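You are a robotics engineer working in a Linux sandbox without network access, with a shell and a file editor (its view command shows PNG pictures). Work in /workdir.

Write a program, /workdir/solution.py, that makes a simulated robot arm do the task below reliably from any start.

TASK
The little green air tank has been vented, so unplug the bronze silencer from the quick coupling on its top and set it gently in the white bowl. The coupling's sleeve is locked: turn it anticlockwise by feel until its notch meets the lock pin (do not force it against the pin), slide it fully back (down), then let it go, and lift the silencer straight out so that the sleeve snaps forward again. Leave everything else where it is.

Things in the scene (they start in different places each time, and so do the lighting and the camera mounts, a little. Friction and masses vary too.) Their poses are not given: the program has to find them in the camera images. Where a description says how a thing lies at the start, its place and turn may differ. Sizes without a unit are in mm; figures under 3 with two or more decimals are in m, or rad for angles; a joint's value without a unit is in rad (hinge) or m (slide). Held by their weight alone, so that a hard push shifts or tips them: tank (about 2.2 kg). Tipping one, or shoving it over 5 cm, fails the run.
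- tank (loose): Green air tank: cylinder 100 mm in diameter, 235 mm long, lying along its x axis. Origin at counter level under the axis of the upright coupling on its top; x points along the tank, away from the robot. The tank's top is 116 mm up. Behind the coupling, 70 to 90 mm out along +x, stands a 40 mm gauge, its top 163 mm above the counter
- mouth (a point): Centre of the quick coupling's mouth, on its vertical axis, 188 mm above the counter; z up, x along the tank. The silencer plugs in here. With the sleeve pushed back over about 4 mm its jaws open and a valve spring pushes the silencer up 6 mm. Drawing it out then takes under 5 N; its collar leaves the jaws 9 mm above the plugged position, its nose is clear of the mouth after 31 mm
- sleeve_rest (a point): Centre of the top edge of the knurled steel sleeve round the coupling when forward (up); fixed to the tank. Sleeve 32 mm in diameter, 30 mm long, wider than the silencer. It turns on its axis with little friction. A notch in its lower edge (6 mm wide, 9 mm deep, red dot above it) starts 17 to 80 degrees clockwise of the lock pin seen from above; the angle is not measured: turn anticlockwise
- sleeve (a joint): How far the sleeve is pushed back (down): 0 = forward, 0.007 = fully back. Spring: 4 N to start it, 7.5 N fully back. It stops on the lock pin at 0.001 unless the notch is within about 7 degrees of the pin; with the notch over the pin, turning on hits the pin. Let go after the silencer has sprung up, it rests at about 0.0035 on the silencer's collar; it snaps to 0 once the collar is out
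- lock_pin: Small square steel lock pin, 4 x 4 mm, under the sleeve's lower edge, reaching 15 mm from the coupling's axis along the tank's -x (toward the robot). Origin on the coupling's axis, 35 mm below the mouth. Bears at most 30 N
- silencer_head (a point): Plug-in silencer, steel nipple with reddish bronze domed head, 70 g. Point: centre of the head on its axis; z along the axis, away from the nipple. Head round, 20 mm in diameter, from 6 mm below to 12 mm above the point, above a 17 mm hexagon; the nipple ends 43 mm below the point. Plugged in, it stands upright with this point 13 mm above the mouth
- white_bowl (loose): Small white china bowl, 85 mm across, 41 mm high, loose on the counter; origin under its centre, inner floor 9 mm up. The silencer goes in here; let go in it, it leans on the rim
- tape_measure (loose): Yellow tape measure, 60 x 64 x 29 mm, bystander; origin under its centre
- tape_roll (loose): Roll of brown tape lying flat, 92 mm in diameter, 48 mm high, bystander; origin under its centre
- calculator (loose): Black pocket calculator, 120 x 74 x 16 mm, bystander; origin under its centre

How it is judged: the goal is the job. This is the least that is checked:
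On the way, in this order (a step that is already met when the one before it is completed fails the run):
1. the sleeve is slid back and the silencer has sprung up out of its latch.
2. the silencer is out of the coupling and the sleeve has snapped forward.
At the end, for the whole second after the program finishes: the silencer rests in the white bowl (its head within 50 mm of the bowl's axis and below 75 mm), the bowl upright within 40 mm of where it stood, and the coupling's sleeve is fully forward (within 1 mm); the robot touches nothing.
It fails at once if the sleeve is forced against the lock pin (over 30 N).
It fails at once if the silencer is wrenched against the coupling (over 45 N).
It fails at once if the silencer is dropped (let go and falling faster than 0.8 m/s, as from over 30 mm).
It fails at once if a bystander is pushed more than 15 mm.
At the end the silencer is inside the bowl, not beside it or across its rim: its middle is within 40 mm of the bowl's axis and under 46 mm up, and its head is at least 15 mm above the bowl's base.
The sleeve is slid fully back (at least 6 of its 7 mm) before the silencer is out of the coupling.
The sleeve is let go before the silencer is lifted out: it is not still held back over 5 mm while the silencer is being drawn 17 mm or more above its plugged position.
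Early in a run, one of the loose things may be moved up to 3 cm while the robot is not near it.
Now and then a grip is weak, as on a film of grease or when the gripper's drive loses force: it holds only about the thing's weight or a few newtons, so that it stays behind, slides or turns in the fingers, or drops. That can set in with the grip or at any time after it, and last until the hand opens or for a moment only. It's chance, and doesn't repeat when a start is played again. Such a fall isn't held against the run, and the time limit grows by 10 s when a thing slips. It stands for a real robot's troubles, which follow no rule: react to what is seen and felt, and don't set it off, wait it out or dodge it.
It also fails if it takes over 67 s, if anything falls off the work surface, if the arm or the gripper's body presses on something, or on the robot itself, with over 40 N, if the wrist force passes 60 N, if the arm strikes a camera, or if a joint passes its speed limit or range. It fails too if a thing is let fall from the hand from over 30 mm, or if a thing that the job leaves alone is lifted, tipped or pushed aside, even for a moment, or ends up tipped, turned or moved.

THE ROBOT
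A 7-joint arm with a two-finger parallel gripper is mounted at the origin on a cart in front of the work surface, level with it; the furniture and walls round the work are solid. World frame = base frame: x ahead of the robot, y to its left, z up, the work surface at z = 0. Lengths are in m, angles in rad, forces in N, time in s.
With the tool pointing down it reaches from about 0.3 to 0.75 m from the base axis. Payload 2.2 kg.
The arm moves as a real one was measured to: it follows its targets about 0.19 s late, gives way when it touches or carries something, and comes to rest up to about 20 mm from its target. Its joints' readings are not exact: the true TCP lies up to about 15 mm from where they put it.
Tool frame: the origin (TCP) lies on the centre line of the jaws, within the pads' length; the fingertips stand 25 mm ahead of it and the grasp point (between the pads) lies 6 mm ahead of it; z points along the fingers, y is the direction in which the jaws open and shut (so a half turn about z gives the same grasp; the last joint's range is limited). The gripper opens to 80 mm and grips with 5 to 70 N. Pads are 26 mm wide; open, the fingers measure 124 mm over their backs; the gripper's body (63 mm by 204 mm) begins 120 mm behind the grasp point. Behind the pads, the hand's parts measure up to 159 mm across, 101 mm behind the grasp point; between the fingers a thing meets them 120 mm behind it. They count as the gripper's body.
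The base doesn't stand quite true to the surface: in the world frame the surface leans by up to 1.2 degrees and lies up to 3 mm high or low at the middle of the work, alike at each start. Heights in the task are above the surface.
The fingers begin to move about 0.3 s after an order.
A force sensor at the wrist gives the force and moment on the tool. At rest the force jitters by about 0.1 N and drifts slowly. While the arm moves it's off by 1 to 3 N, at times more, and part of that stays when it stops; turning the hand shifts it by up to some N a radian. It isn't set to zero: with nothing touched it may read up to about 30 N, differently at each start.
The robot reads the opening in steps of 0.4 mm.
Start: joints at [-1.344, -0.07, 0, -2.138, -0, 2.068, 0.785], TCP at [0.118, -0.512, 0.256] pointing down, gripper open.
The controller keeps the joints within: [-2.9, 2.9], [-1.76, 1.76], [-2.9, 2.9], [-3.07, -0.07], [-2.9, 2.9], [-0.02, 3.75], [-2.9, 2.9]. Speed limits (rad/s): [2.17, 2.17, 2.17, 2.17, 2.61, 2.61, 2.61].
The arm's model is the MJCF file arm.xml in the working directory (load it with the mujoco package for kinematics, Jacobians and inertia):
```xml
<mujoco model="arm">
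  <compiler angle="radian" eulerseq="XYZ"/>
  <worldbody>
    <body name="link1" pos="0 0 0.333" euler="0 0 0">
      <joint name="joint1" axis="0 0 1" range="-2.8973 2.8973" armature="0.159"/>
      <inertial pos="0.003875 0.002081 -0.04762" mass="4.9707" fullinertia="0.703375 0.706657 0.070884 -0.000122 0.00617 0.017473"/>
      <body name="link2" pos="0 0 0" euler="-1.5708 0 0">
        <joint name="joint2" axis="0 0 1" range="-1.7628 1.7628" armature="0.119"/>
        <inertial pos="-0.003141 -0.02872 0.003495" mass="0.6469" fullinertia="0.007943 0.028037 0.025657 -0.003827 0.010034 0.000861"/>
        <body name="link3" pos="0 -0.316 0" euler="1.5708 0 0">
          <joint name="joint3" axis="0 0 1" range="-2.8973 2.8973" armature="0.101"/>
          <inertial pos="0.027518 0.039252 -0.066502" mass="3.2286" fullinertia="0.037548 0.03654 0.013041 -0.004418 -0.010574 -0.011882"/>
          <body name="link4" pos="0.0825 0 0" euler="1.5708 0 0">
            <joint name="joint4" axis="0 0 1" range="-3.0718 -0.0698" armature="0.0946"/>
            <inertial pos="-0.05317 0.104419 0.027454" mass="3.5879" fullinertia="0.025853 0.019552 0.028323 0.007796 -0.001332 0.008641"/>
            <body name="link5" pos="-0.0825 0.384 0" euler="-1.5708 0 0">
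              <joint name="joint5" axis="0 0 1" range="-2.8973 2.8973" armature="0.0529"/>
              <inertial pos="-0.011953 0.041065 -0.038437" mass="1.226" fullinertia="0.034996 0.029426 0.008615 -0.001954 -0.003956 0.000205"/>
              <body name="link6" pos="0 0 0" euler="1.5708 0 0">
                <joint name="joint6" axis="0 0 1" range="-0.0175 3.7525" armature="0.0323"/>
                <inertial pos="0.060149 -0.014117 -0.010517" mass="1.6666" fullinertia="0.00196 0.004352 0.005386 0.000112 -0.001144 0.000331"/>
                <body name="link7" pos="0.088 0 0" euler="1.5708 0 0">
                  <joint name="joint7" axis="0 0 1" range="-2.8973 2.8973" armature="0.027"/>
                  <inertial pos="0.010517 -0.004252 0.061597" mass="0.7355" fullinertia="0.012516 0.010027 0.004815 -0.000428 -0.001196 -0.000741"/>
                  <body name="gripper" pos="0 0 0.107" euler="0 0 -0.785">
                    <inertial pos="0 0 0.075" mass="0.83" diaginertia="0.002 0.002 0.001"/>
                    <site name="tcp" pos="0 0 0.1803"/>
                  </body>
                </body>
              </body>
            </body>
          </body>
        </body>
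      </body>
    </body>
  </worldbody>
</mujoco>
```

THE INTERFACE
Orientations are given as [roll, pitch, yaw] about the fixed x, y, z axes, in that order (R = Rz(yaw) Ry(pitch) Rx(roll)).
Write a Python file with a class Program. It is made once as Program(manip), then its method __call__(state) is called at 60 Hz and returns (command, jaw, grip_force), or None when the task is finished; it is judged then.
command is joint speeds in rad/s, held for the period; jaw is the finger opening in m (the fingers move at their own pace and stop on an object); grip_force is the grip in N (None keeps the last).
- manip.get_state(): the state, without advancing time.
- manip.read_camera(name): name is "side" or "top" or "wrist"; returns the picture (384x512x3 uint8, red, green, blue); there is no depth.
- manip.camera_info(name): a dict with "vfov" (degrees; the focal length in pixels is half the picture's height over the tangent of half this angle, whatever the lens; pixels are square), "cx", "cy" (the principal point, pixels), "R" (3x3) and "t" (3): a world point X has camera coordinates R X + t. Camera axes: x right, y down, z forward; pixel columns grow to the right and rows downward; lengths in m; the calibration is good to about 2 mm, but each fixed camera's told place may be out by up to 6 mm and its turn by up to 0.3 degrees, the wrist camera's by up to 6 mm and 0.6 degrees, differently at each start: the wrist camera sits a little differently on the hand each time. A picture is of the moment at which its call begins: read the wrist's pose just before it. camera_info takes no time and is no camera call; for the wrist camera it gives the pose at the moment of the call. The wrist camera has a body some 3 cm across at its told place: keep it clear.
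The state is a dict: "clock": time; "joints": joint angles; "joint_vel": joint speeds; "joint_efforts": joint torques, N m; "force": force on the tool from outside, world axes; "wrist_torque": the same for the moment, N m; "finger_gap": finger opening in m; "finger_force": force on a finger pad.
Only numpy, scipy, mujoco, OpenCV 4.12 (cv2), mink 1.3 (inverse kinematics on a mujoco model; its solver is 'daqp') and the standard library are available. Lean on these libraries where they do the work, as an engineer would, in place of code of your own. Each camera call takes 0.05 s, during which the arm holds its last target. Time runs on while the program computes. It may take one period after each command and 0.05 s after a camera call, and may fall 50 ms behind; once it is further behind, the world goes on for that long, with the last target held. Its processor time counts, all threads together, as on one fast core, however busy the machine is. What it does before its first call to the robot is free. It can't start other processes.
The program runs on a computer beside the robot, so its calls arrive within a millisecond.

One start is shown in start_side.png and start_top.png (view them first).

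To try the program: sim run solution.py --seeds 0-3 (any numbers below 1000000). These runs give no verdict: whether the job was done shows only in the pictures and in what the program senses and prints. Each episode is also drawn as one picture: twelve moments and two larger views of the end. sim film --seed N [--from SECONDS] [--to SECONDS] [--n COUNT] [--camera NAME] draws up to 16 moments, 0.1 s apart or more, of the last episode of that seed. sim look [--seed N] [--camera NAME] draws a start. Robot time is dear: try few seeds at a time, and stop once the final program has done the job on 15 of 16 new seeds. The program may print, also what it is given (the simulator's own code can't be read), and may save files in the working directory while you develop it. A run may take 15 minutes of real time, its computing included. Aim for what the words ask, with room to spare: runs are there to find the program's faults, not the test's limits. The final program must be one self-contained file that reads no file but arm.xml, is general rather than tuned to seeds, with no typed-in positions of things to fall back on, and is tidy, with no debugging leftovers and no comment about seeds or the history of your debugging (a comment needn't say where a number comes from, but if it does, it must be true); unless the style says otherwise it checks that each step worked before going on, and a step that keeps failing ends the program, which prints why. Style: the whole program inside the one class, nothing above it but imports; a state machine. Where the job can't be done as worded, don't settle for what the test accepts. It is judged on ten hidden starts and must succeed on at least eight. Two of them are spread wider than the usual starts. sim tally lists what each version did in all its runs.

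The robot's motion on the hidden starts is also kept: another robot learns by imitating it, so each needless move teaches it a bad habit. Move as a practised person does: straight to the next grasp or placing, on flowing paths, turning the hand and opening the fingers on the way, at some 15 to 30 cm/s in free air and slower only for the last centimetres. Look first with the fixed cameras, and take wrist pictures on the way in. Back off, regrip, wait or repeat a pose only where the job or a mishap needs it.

View /workdir/start_side.png

View /workdir/start_top.png

```bash
cd /workdir; ls -la; sim --help; nproc; python -V
```

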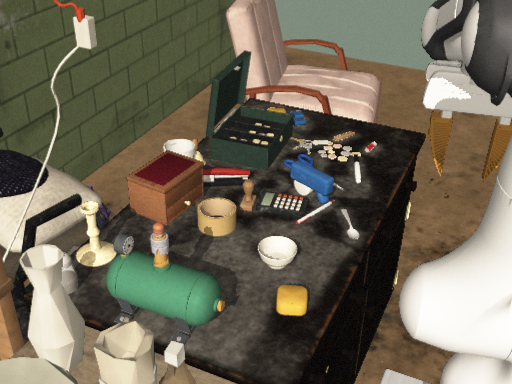

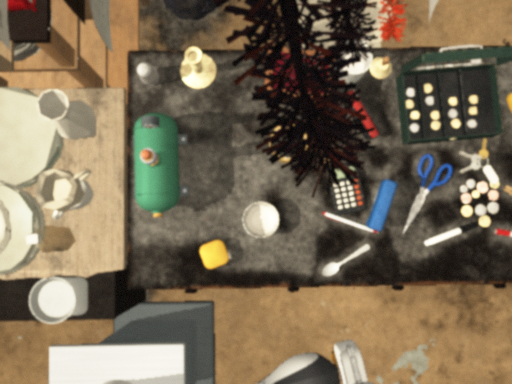

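```text
total 660
drwxr-xr-x  3 agent agent   4096 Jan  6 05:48 .
drwxr-xr-x 23 root  root    4096 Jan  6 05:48 ..
-rw-r--r--  1 agent agent   2538 Jan  1  1970 arm.xml
drwxr-xr-x  2 agent agent   4096 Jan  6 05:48 pics
-rw-r--r--  1 agent agent 332753 Jan  1  1970 start_side.png
-rw-r--r--  1 agent agent 322248 Jan  1  1970 start_top.png
usage: sim [-h] {run,look,film,tally} ...

positional arguments:
  {run,look,film,tally}

options:
  -h, --help            show this help message and exit
4
Python 3.13.15
```

```bash
cd /workdir; sim run --help; sim look --help; sim film --help; sim tally; ls pics; for s in 0 1 2 3; do sim look --seed $s; done; ls pics
```

```text
usage: sim run [-h] [--seeds SEEDS] [--film] program

positional arguments:
  program

options:
  -h, --help     show this help message and exit
  --seeds SEEDS
  --film
usage: sim look [-h] [--seed SEED] [--camera CAMERA]

options:
  -h, --help       show this help message and exit
  --seed SEED
  --camera CAMERA
usage: sim film [-h] [--seed SEED] [--from START] [--to STOP] [--n N]
                [--camera CAMERA]

options:
  -h, --help       show this help message and exit
  --seed SEED
  --from START
  --to STOP
  --n N
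  --camera CAMERA
no runs yet
picture: /workdir/pics/look_1.png
picture: /workdir/pics/look_2.png
picture: /workdir/pics/look_3.png
picture: /workdir/pics/look_4.png
look_1.png
look_2.png
look_3.png
look_4.png
```

View /workdir/pics/look_1.png

View /workdir/pics/look_2.png

View /workdir/pics/look_3.png

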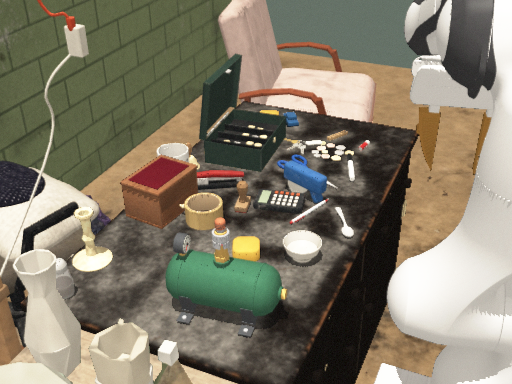

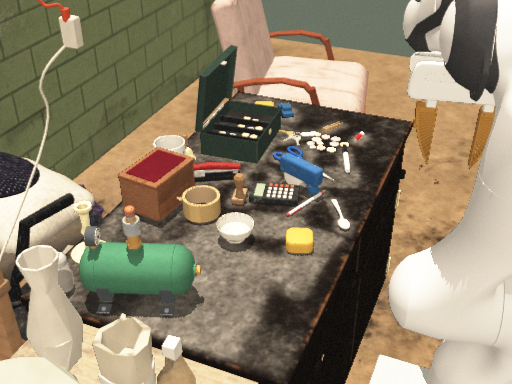

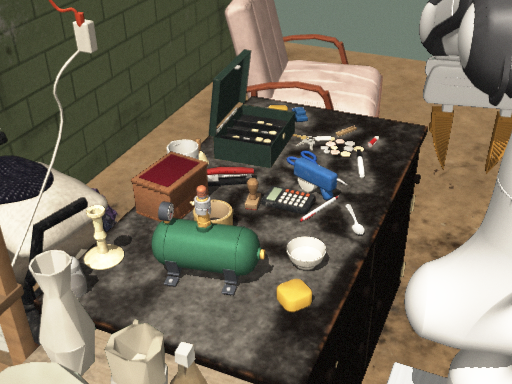

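```bash
cd /workdir; mkdir -p d dev; cat > dev/snap.py <<'E'
import numpy as np, pickle, time, os
class Program:
    def __init__(s, m):
        s.m=m
    def __call__(s, st):
        d={'st':st}
        for c in ['side','top','wrist']:
            d[c+'_i']=s.m.camera_info(c); d[c]=s.m.read_camera(c)
        n=len([f for f in os.listdir('/workdir/d') if f.startswith('snap')])
        pickle.dump(d,open(f'/workdir/d/snap{n}.pkl','wb'))
        if n==0: print(st); print({k:v for k,v in d.items() if k.endswith('_i')})
        return None
E
time sim run dev/snap.py --seeds 0-3; ls d pics
```

```text
seed 0: ran (1.45 s)
  peaks (forces smoothed over 0.04 s; joint_speed as a share of its limit): {'wrist_N': 0.04, 'joint_speed': 0.0}
seed 1: ran (1.45 s)
  peaks (forces smoothed over 0.04 s; joint_speed as a share of its limit): {'wrist_N': 0.04, 'joint_speed': 0.0}
seed 2: ran (1.45 s)
  peaks (forces smoothed over 0.04 s; joint_speed as a share of its limit): {'wrist_N': 0.04, 'joint_speed': 0.0}
seed 3: ran (1.45 s)
  peaks (forces smoothed over 0.04 s; joint_speed as a share of its limit): {'wrist_N': 0.04, 'joint_speed': 0.0}
  printed:
    {'clock': 0.0, 'joints': array([-1.34397978e+00, -6.42630870e-02, -6.37942863e-06, -2.14133514e+00,
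            6.02811150e-05,  2.06740174e+00,  7.85021035e-01]), 'joint_vel': array([ 0.00013817,  0.000961  , -0.0002467 , -0.00118813, -0.00039333,
           -0.0003909 ,  0.00087323]), 'joint_efforts': array([ 7.11030126e-02, -2.86217083e+01,  1.63224475e-02,  2.37238618e+01,
            5.69026934e-01,  2.73632468e+00,  6.50738449e-02]), 'force': array([ 6.51771884, -0.0754367 ,  0.51251626]), 'wrist_torque': array([-0.00660933, -0.08709971,  0.04796778]), 'finger_force': 0.0, 'finger_gap': 0.08041}
    {'side_i': {'vfov': 33.56627769894948, 'cx': 252.3458699923062, 'cy': 197.72305241896717, 'R': array([[-0.89344171, -0.4485805 ,  0.02318284],
           [-0.27377058,  0.50290152, -0.81984128],
           [ 0.35610613, -0.73882718, -0.57212134]]), 't': array([0.2931351 , 0.41444348, 0.97543692])}, 'top_i': {'vfov': 35.39436667281233, 'cx': 257.88555299822923, 'cy': 197.03448609050508, 'R': array([[-0.01257974, -0.99972381, -0.01985066],
           [-0.99795144,  0.01379786, -0.06247032],
           [ 0.06272696,  0.01902413, -0.99784939]]), 't': array([-0.33482035,  0.50093382,  1.44431826])}, 'wrist_i': {'vfov': 58.952023170566, 'cx': 257.6586017172087, 'cy': 198.17744255999452, 'R': array([[-0.97435718, -0.22500246, -0.00140992],
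           [-0.21820256,  0.94334427,  0.24997848],
           [-0.05491573,  0.24387597, -0.96825037]]), 't': array([-0.0088746 ,  0.47344503,  0.54680442])}}
4 run
d:
snap0.pkl
snap1.pkl
snap2.pkl
snap3.pkl

pics:
look_1.png
look_2.png
look_3.png
look_4.png

real	0m5.366s
user	0m0.041s
sys	0m0.000s
```

```bash
cd /workdir; cat > dev/v.py <<'E'
import pickle,numpy as np,cv2,mujoco
np.set_printoptions(precision=4,suppress=True)
m=mujoco.MjModel.from_xml_path('arm.xml');dd=mujoco.MjData(m)
rows=[]
for n in range(4):
    d=pickle.load(open(f'd/snap{n}.pkl','rb'))
    dd.qpos[:]=d['st']['joints'];mujoco.mj_forward(m,dd)
    p=dd.site_xpos[0];R=dd.site_xmat[0].reshape(3,3)
    for c in ['side','top','wrist']:
        i=d[c+'_i'];print(n,c,-i['R'].T@i['t'],i['vfov'],i['cx'],i['cy'])
    i=d['wrist_i'];print(p,R,'\n',R.T@(-i['R'].T@i['t']-p),'\n',R.T@i['R'].T)
    rows.append(np.hstack([d[c] for c in ['side','top','wrist']]))
cv2.imwrite('pics/a.png',np.vstack(rows)[...,::-1])
E
python dev/v.py
```

View /workdir/pics/a.png

```text
0 side [0.028  0.6437 0.8911] 33.56627769894948 252.3458699923062 197.72305241896717
0 top [ 0.4051 -0.3691  1.4659] 35.39436667281233 257.88555299822923 197.03448609050508
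0 wrist [ 0.1247 -0.582   0.4111] 58.952023170566 257.6586017172087 198.17744255999452
[ 0.1176 -0.5097  0.2514] [[ 0.2248 -0.9744 -0.0021]
 [-0.9744 -0.2248  0.0094]
 [-0.0097 -0.0001 -1.    ]] 
 [ 0.0705  0.0094 -0.1603] 
 [[ 0.0002 -0.9706 -0.2406]
 [ 1.      0.0005 -0.0013]
 [ 0.0013 -0.2406  0.9706]]
1 side [0.0511 0.6462 0.8942] 33.56627769894948 252.3458699923062 197.72305241896717
1 top [ 0.3899 -0.3688  1.4711] 35.39436667281233 257.88555299822923 197.03448609050508
1 wrist [ 0.1247 -0.582   0.4111] 58.952023170566 257.6586017172087 198.17744255999452
[ 0.1177 -0.5097  0.2515] [[ 0.2249 -0.9744 -0.0022]
 [-0.9743 -0.2249  0.0094]
 [-0.0096  0.     -1.    ]] 
 [ 0.0705  0.0094 -0.1603] 
 [[ 0.0001 -0.9706 -0.2406]
 [ 1.      0.0004 -0.0014]
 [ 0.0014 -0.2406  0.9706]]
2 side [0.046  0.6511 0.8993] 33.56627769894948 252.3458699923062 197.72305241896717
2 top [ 0.4034 -0.3608  1.4422] 35.39436667281233 257.88555299822923 197.03448609050508
2 wrist [ 0.1247 -0.582   0.4111] 58.952023170566 257.6586017172087 198.17744255999452
[ 0.1176 -0.5097  0.2514] [[ 0.2249 -0.9744 -0.0022]
 [-0.9743 -0.2249  0.0094]
 [-0.0097 -0.     -1.    ]] 
 [ 0.0705  0.0094 -0.1603] 
 [[ 0.0001 -0.9706 -0.2406]
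 [ 1.      0.0005 -0.0013]
 [ 0.0014 -0.2406  0.9706]]
3 side [0.0283 0.6465 0.8761] 33.56627769894948 252.3458699923062 197.72305241896717
3 top [ 0.4037 -0.3502  1.4469] 35.39436667281233 257.88555299822923 197.03448609050508
3 wrist [ 0.1247 -0.582   0.4111] 58.952023170566 257.6586017172087 198.17744255999452
[ 0.1176 -0.5097  0.2515] [[ 0.2248 -0.9744 -0.0022]
 [-0.9744 -0.2248  0.0095]
 [-0.0097 -0.     -1.    ]] 
 [ 0.0705  0.0094 -0.1603] 
 [[ 0.0002 -0.9706 -0.2406]
 [ 1.      0.0005 -0.0013]
 [ 0.0014 -0.2406  0.9706]]
```

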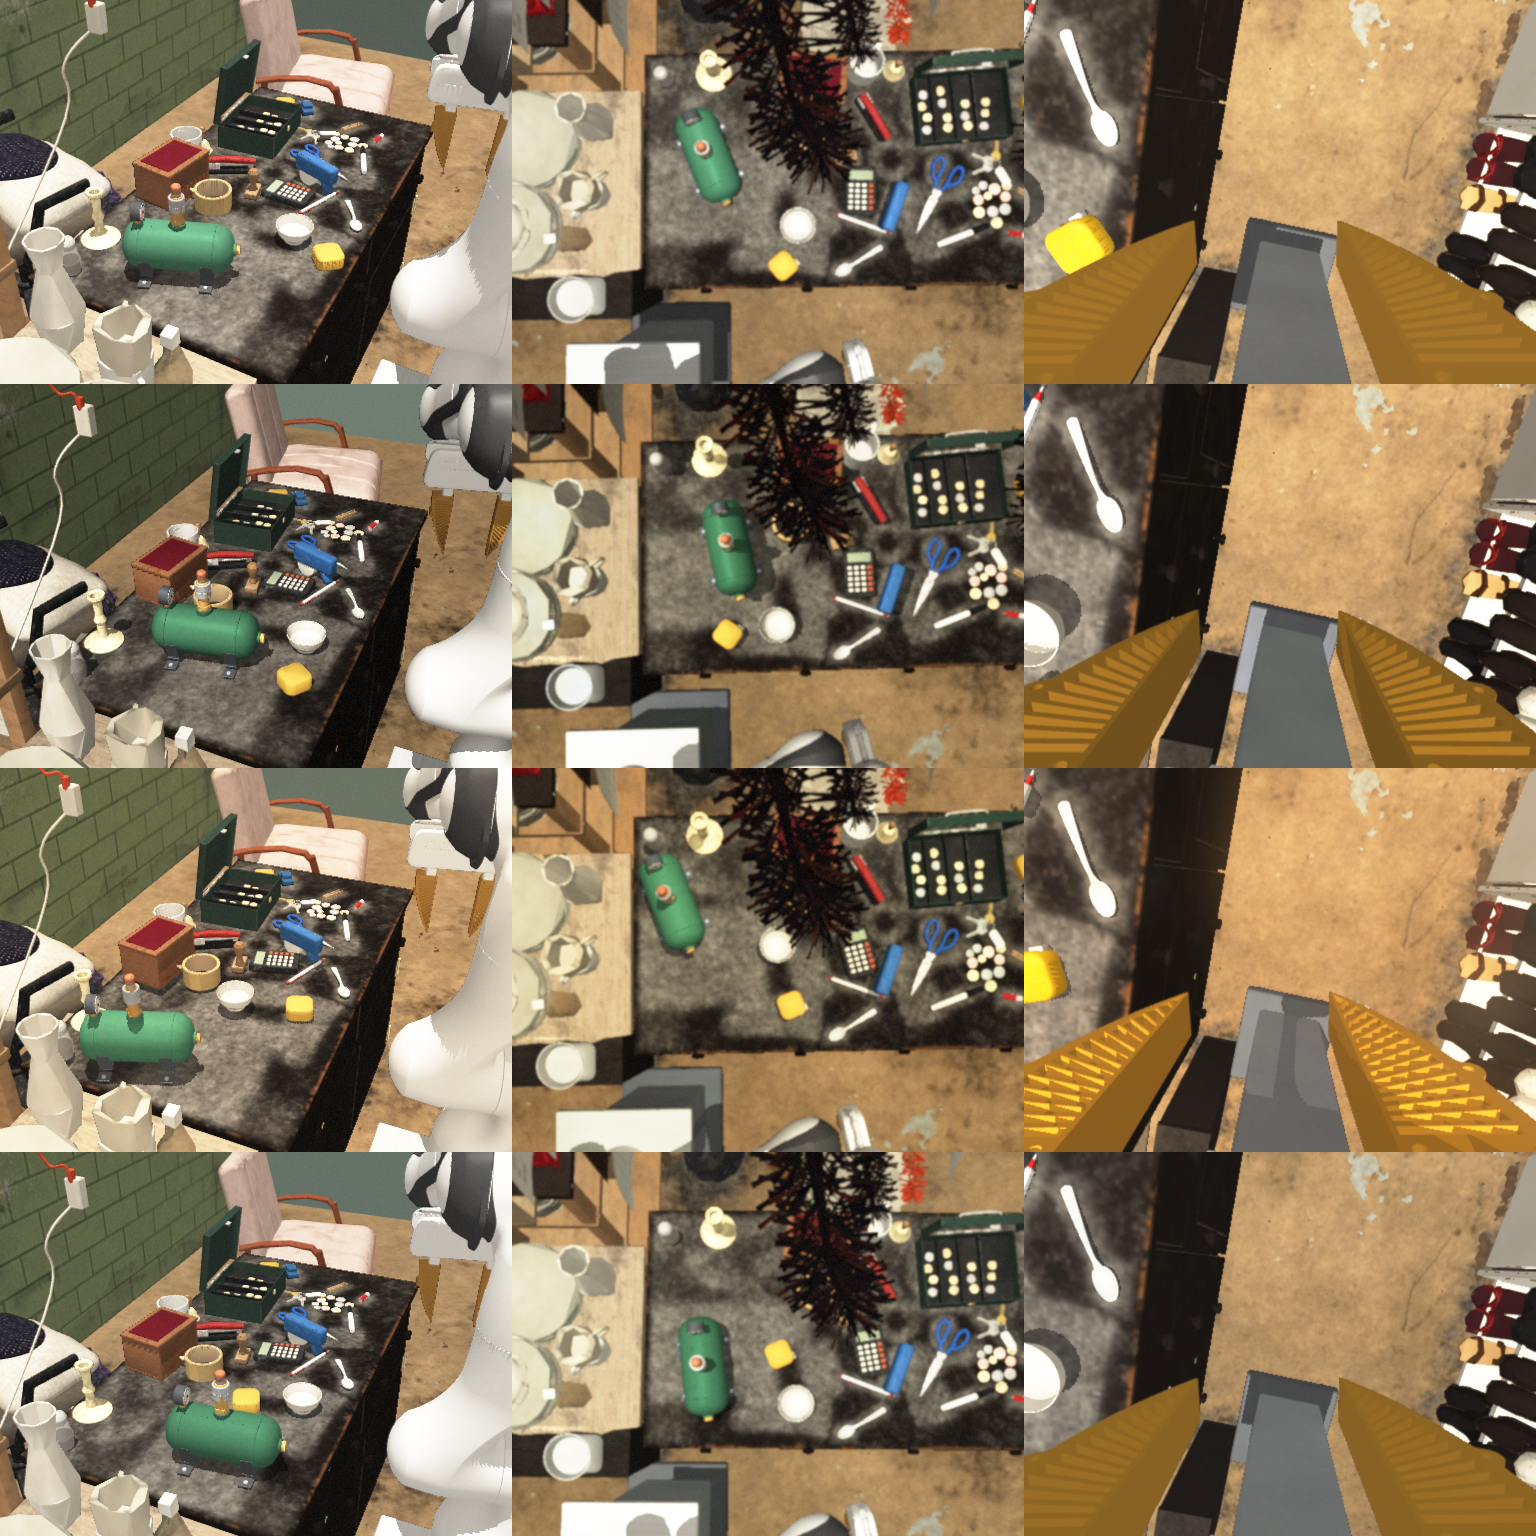

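```bash
cd /workdir; cat > dev/v2.py <<'E'
import pickle,numpy as np,cv2
rows=[]
cs=[(177,215),(203,212),(131,238),(221,247)];ct=[(191,150),(213,157),(153,125),(190,210)]
a=[];b=[]
for n in range(4):
    d=pickle.load(open(f'd/snap{n}.pkl','rb'))
    x,y=cs[n];a.append(cv2.resize(d['side'][y-45:y+35,x-50:x+30],None,fx=5,fy=5,interpolation=cv2.INTER_CUBIC))
    x,y=ct[n];b.append(cv2.resize(d['top'][y-40:y+40,x-40:x+40],None,fx=5,fy=5,interpolation=cv2.INTER_CUBIC))
cv2.imwrite('pics/a.png',np.vstack([np.hstack(a),np.hstack(b)])[...,::-1])
E
python dev/v2.py; mkdir -p looks; time for s in $(seq 100 123); do for c in top side; do f=$(sim look --seed $s --camera $c | awk '{print $2}'); mv $f looks/${c}_$s.png; done; done
python - <<'E'
import cv2,numpy as np
for c,sl in [('top',np.s_[30:310,90:410]),('side',np.s_[110:390,50:370])]:
    im=[cv2.imread(f'looks/{c}_{s}.png')[sl] for s in range(100,124)]
    print(im[0].shape)
    cv2.imwrite(f'pics/{c}s.png',np.vstack([np.hstack(im[i*6:i*6+6]) for i in range(4)]))
E
```

View /workdir/pics/a.png

View /workdir/pics/tops.png

View /workdir/pics/sides.png

```text
(280, 320, 3)
(274, 320, 3)

real	2m47.152s
user	0m2.230s
sys	0m0.672s
```

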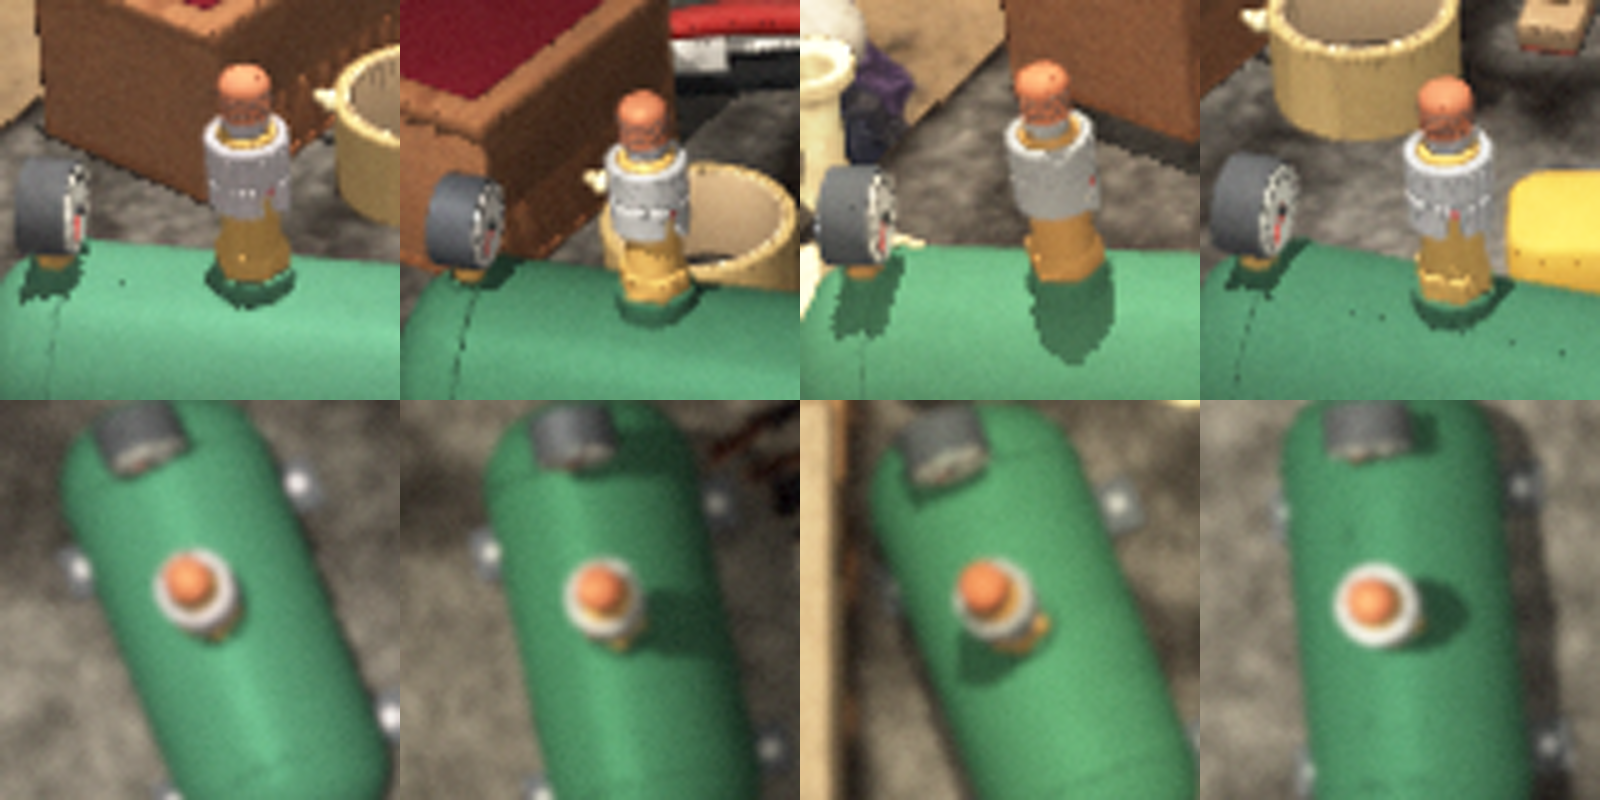

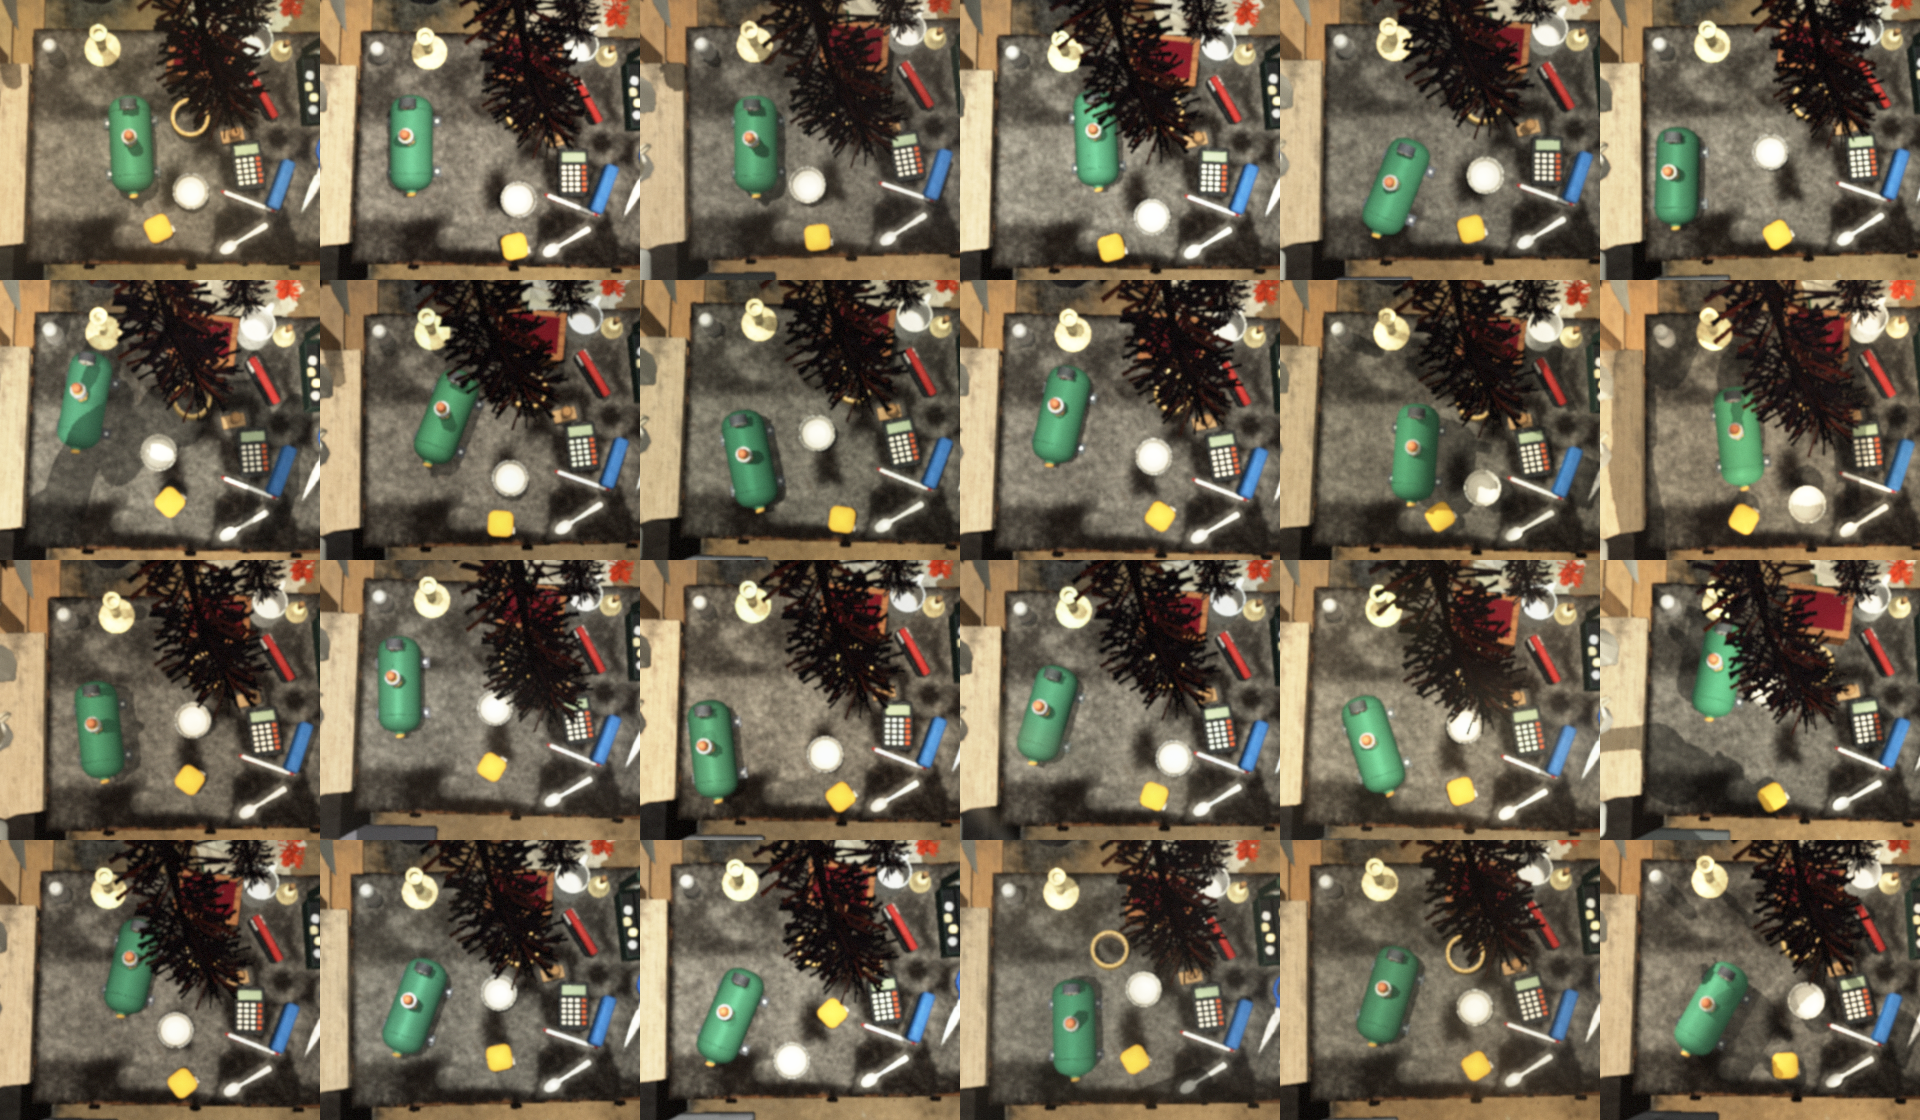

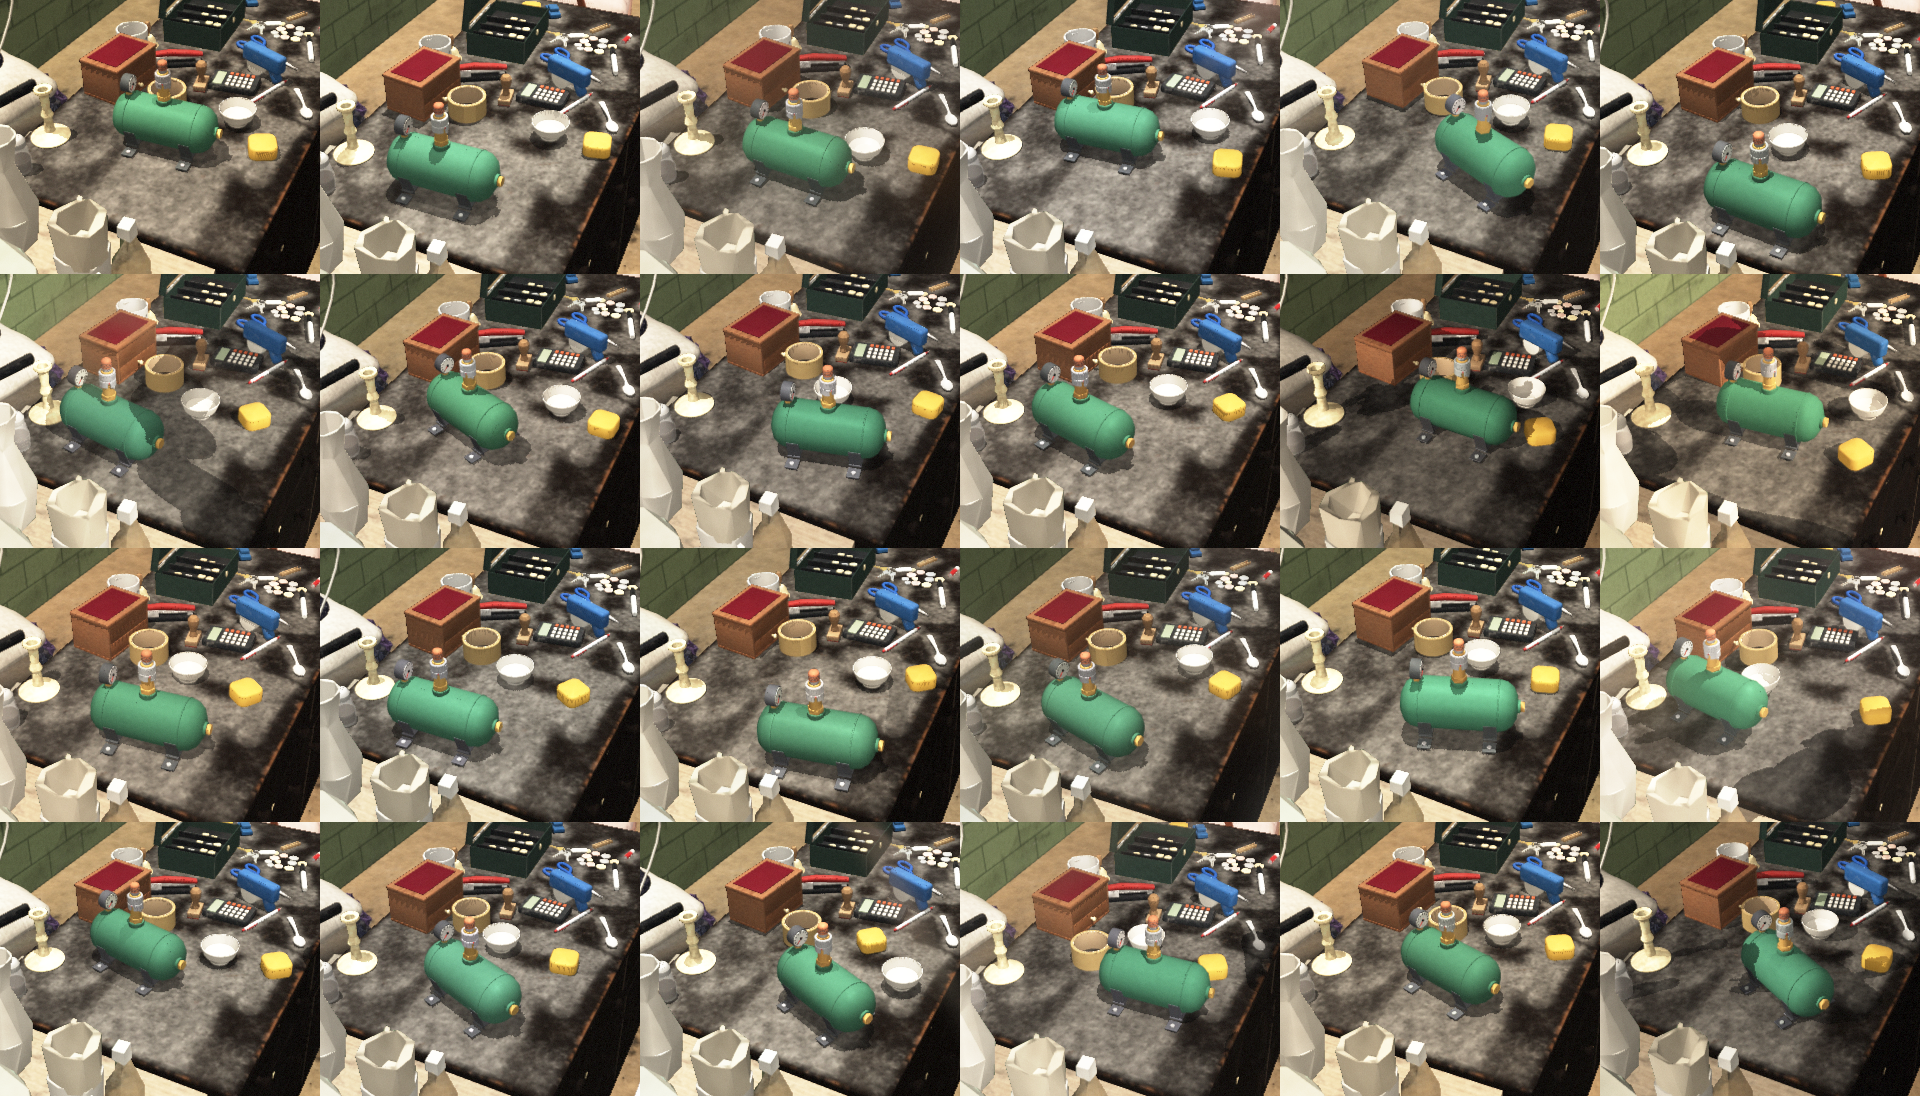

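```bash
cd /workdir; cat > dev/t1.py <<'E'
import pickle,numpy as np,cv2,time
from scipy.optimize import least_squares
np.set_printoptions(precision=4,suppress=True)
def proj(i,X):
    c=X@i['R'].T+i['t'];f=192/np.tan(np.radians(i['vfov'])/2)
    return c[...,:2]/c[...,2:]*f+[i['cx'],i['cy']]
def hit(i,uv,z):
    f=192/np.tan(np.radians(i['vfov'])/2)
    d=np.r_[(uv[0]-i['cx'])/f,(uv[1]-i['cy'])/f,1]@i['R'];o=-i['R'].T@i['t']
    return o+d*(z-o[2])/d[2]
def green(im):
    h=cv2.cvtColor(cv2.GaussianBlur(im,(3,3),0),cv2.COLOR_RGB2HSV)
    m=cv2.inRange(h,(58,70,40),(85,255,255))
    return cv2.morphologyEx(m,cv2.MORPH_OPEN,np.ones((3,3),np.uint8))
ms=[]
for s in [100,103,106,110,111,117,118,123]:
    r=[]
    for c in ['side','top']:
        im=cv2.imread(f'looks/{c}_{s}.png')[...,::-1].copy();m=green(im);im[m>0]=(255,0,255);r.append(im)
    ms.append(np.hstack(r))
cv2.imwrite('pics/a.png',np.vstack([np.hstack(ms[i*2:i*2+2]) for i in range(4)])[...,::-1])
a=np.linspace(0,2*np.pi,24,endpoint=False);D=np.c_[np.cos(a),np.sin(a)]
def model(cap,off):
    P=[]
    for t in np.linspace(0,np.pi/2,6):
        for s in(-1,1):
            P.append(np.c_[np.full(24,off+s*(.1175-cap+cap*np.sin(t))),.05*np.cos(t)*D[:,0],.066+.05*np.cos(t)*D[:,1]])
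    return np.vstack(P)
cs=[(177,189),(203,193),(131,209),(221,221)];ct=[(188.5,146),(213,154),(150,122),(184.6,210.5)]
for n in range(4):
    d=pickle.load(open(f'd/snap{n}.pkl','rb'));S={}
    for c in['side','top']:
        m=green(d[c]);k,l,st,ce=cv2.connectedComponentsWithStats(m);j=1+st[1:,4].argmax()
        S[c]=(np.argwhere(l==j)[:,::-1]@D.T).max(0);p0=hit(d[c+'_i'],ce[j],.066)
    def res(p):
        R=np.array([[np.cos(p[2]),-np.sin(p[2]),0],[np.sin(p[2]),np.cos(p[2]),0],[0,0,1]])
        X=model(p[3],0)@R.T+[p[0],p[1],0]
        return np.concatenate([(proj(d[c+'_i'],X)@D.T).max(0)-S[c] for c in S])
    r=least_squares(res,[*p0[:2],0,.04]);print(r.x,np.abs(r.fun).mean(),hit(d['top_i'],ct[n],.208),hit(d['side_i'],cs[n],.208))
E
python dev/t1.py
```

View /workdir/pics/a.png

```text
[ 0.596  -0.1976  0.3771  0.0502] 0.8435746761711532 [ 0.5941 -0.2     0.208 ] [ 0.5923 -0.1956  0.208 ]
[ 0.5812 -0.244   0.1924  0.0534] 1.5008436451227005 [ 0.5815 -0.2518  0.208 ] [ 0.5686 -0.2281  0.208 ]
[ 0.6313 -0.1275  0.3555  0.0542] 1.814252296586428 [ 0.6316 -0.1279  0.208 ] [ 0.6319 -0.1385  0.208 ]
[ 0.4698 -0.1722  0.1093  0.0503] 1.5835076837006012 [ 0.4745 -0.1802  0.208 ] [ 0.4639 -0.1693  0.208 ]
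```

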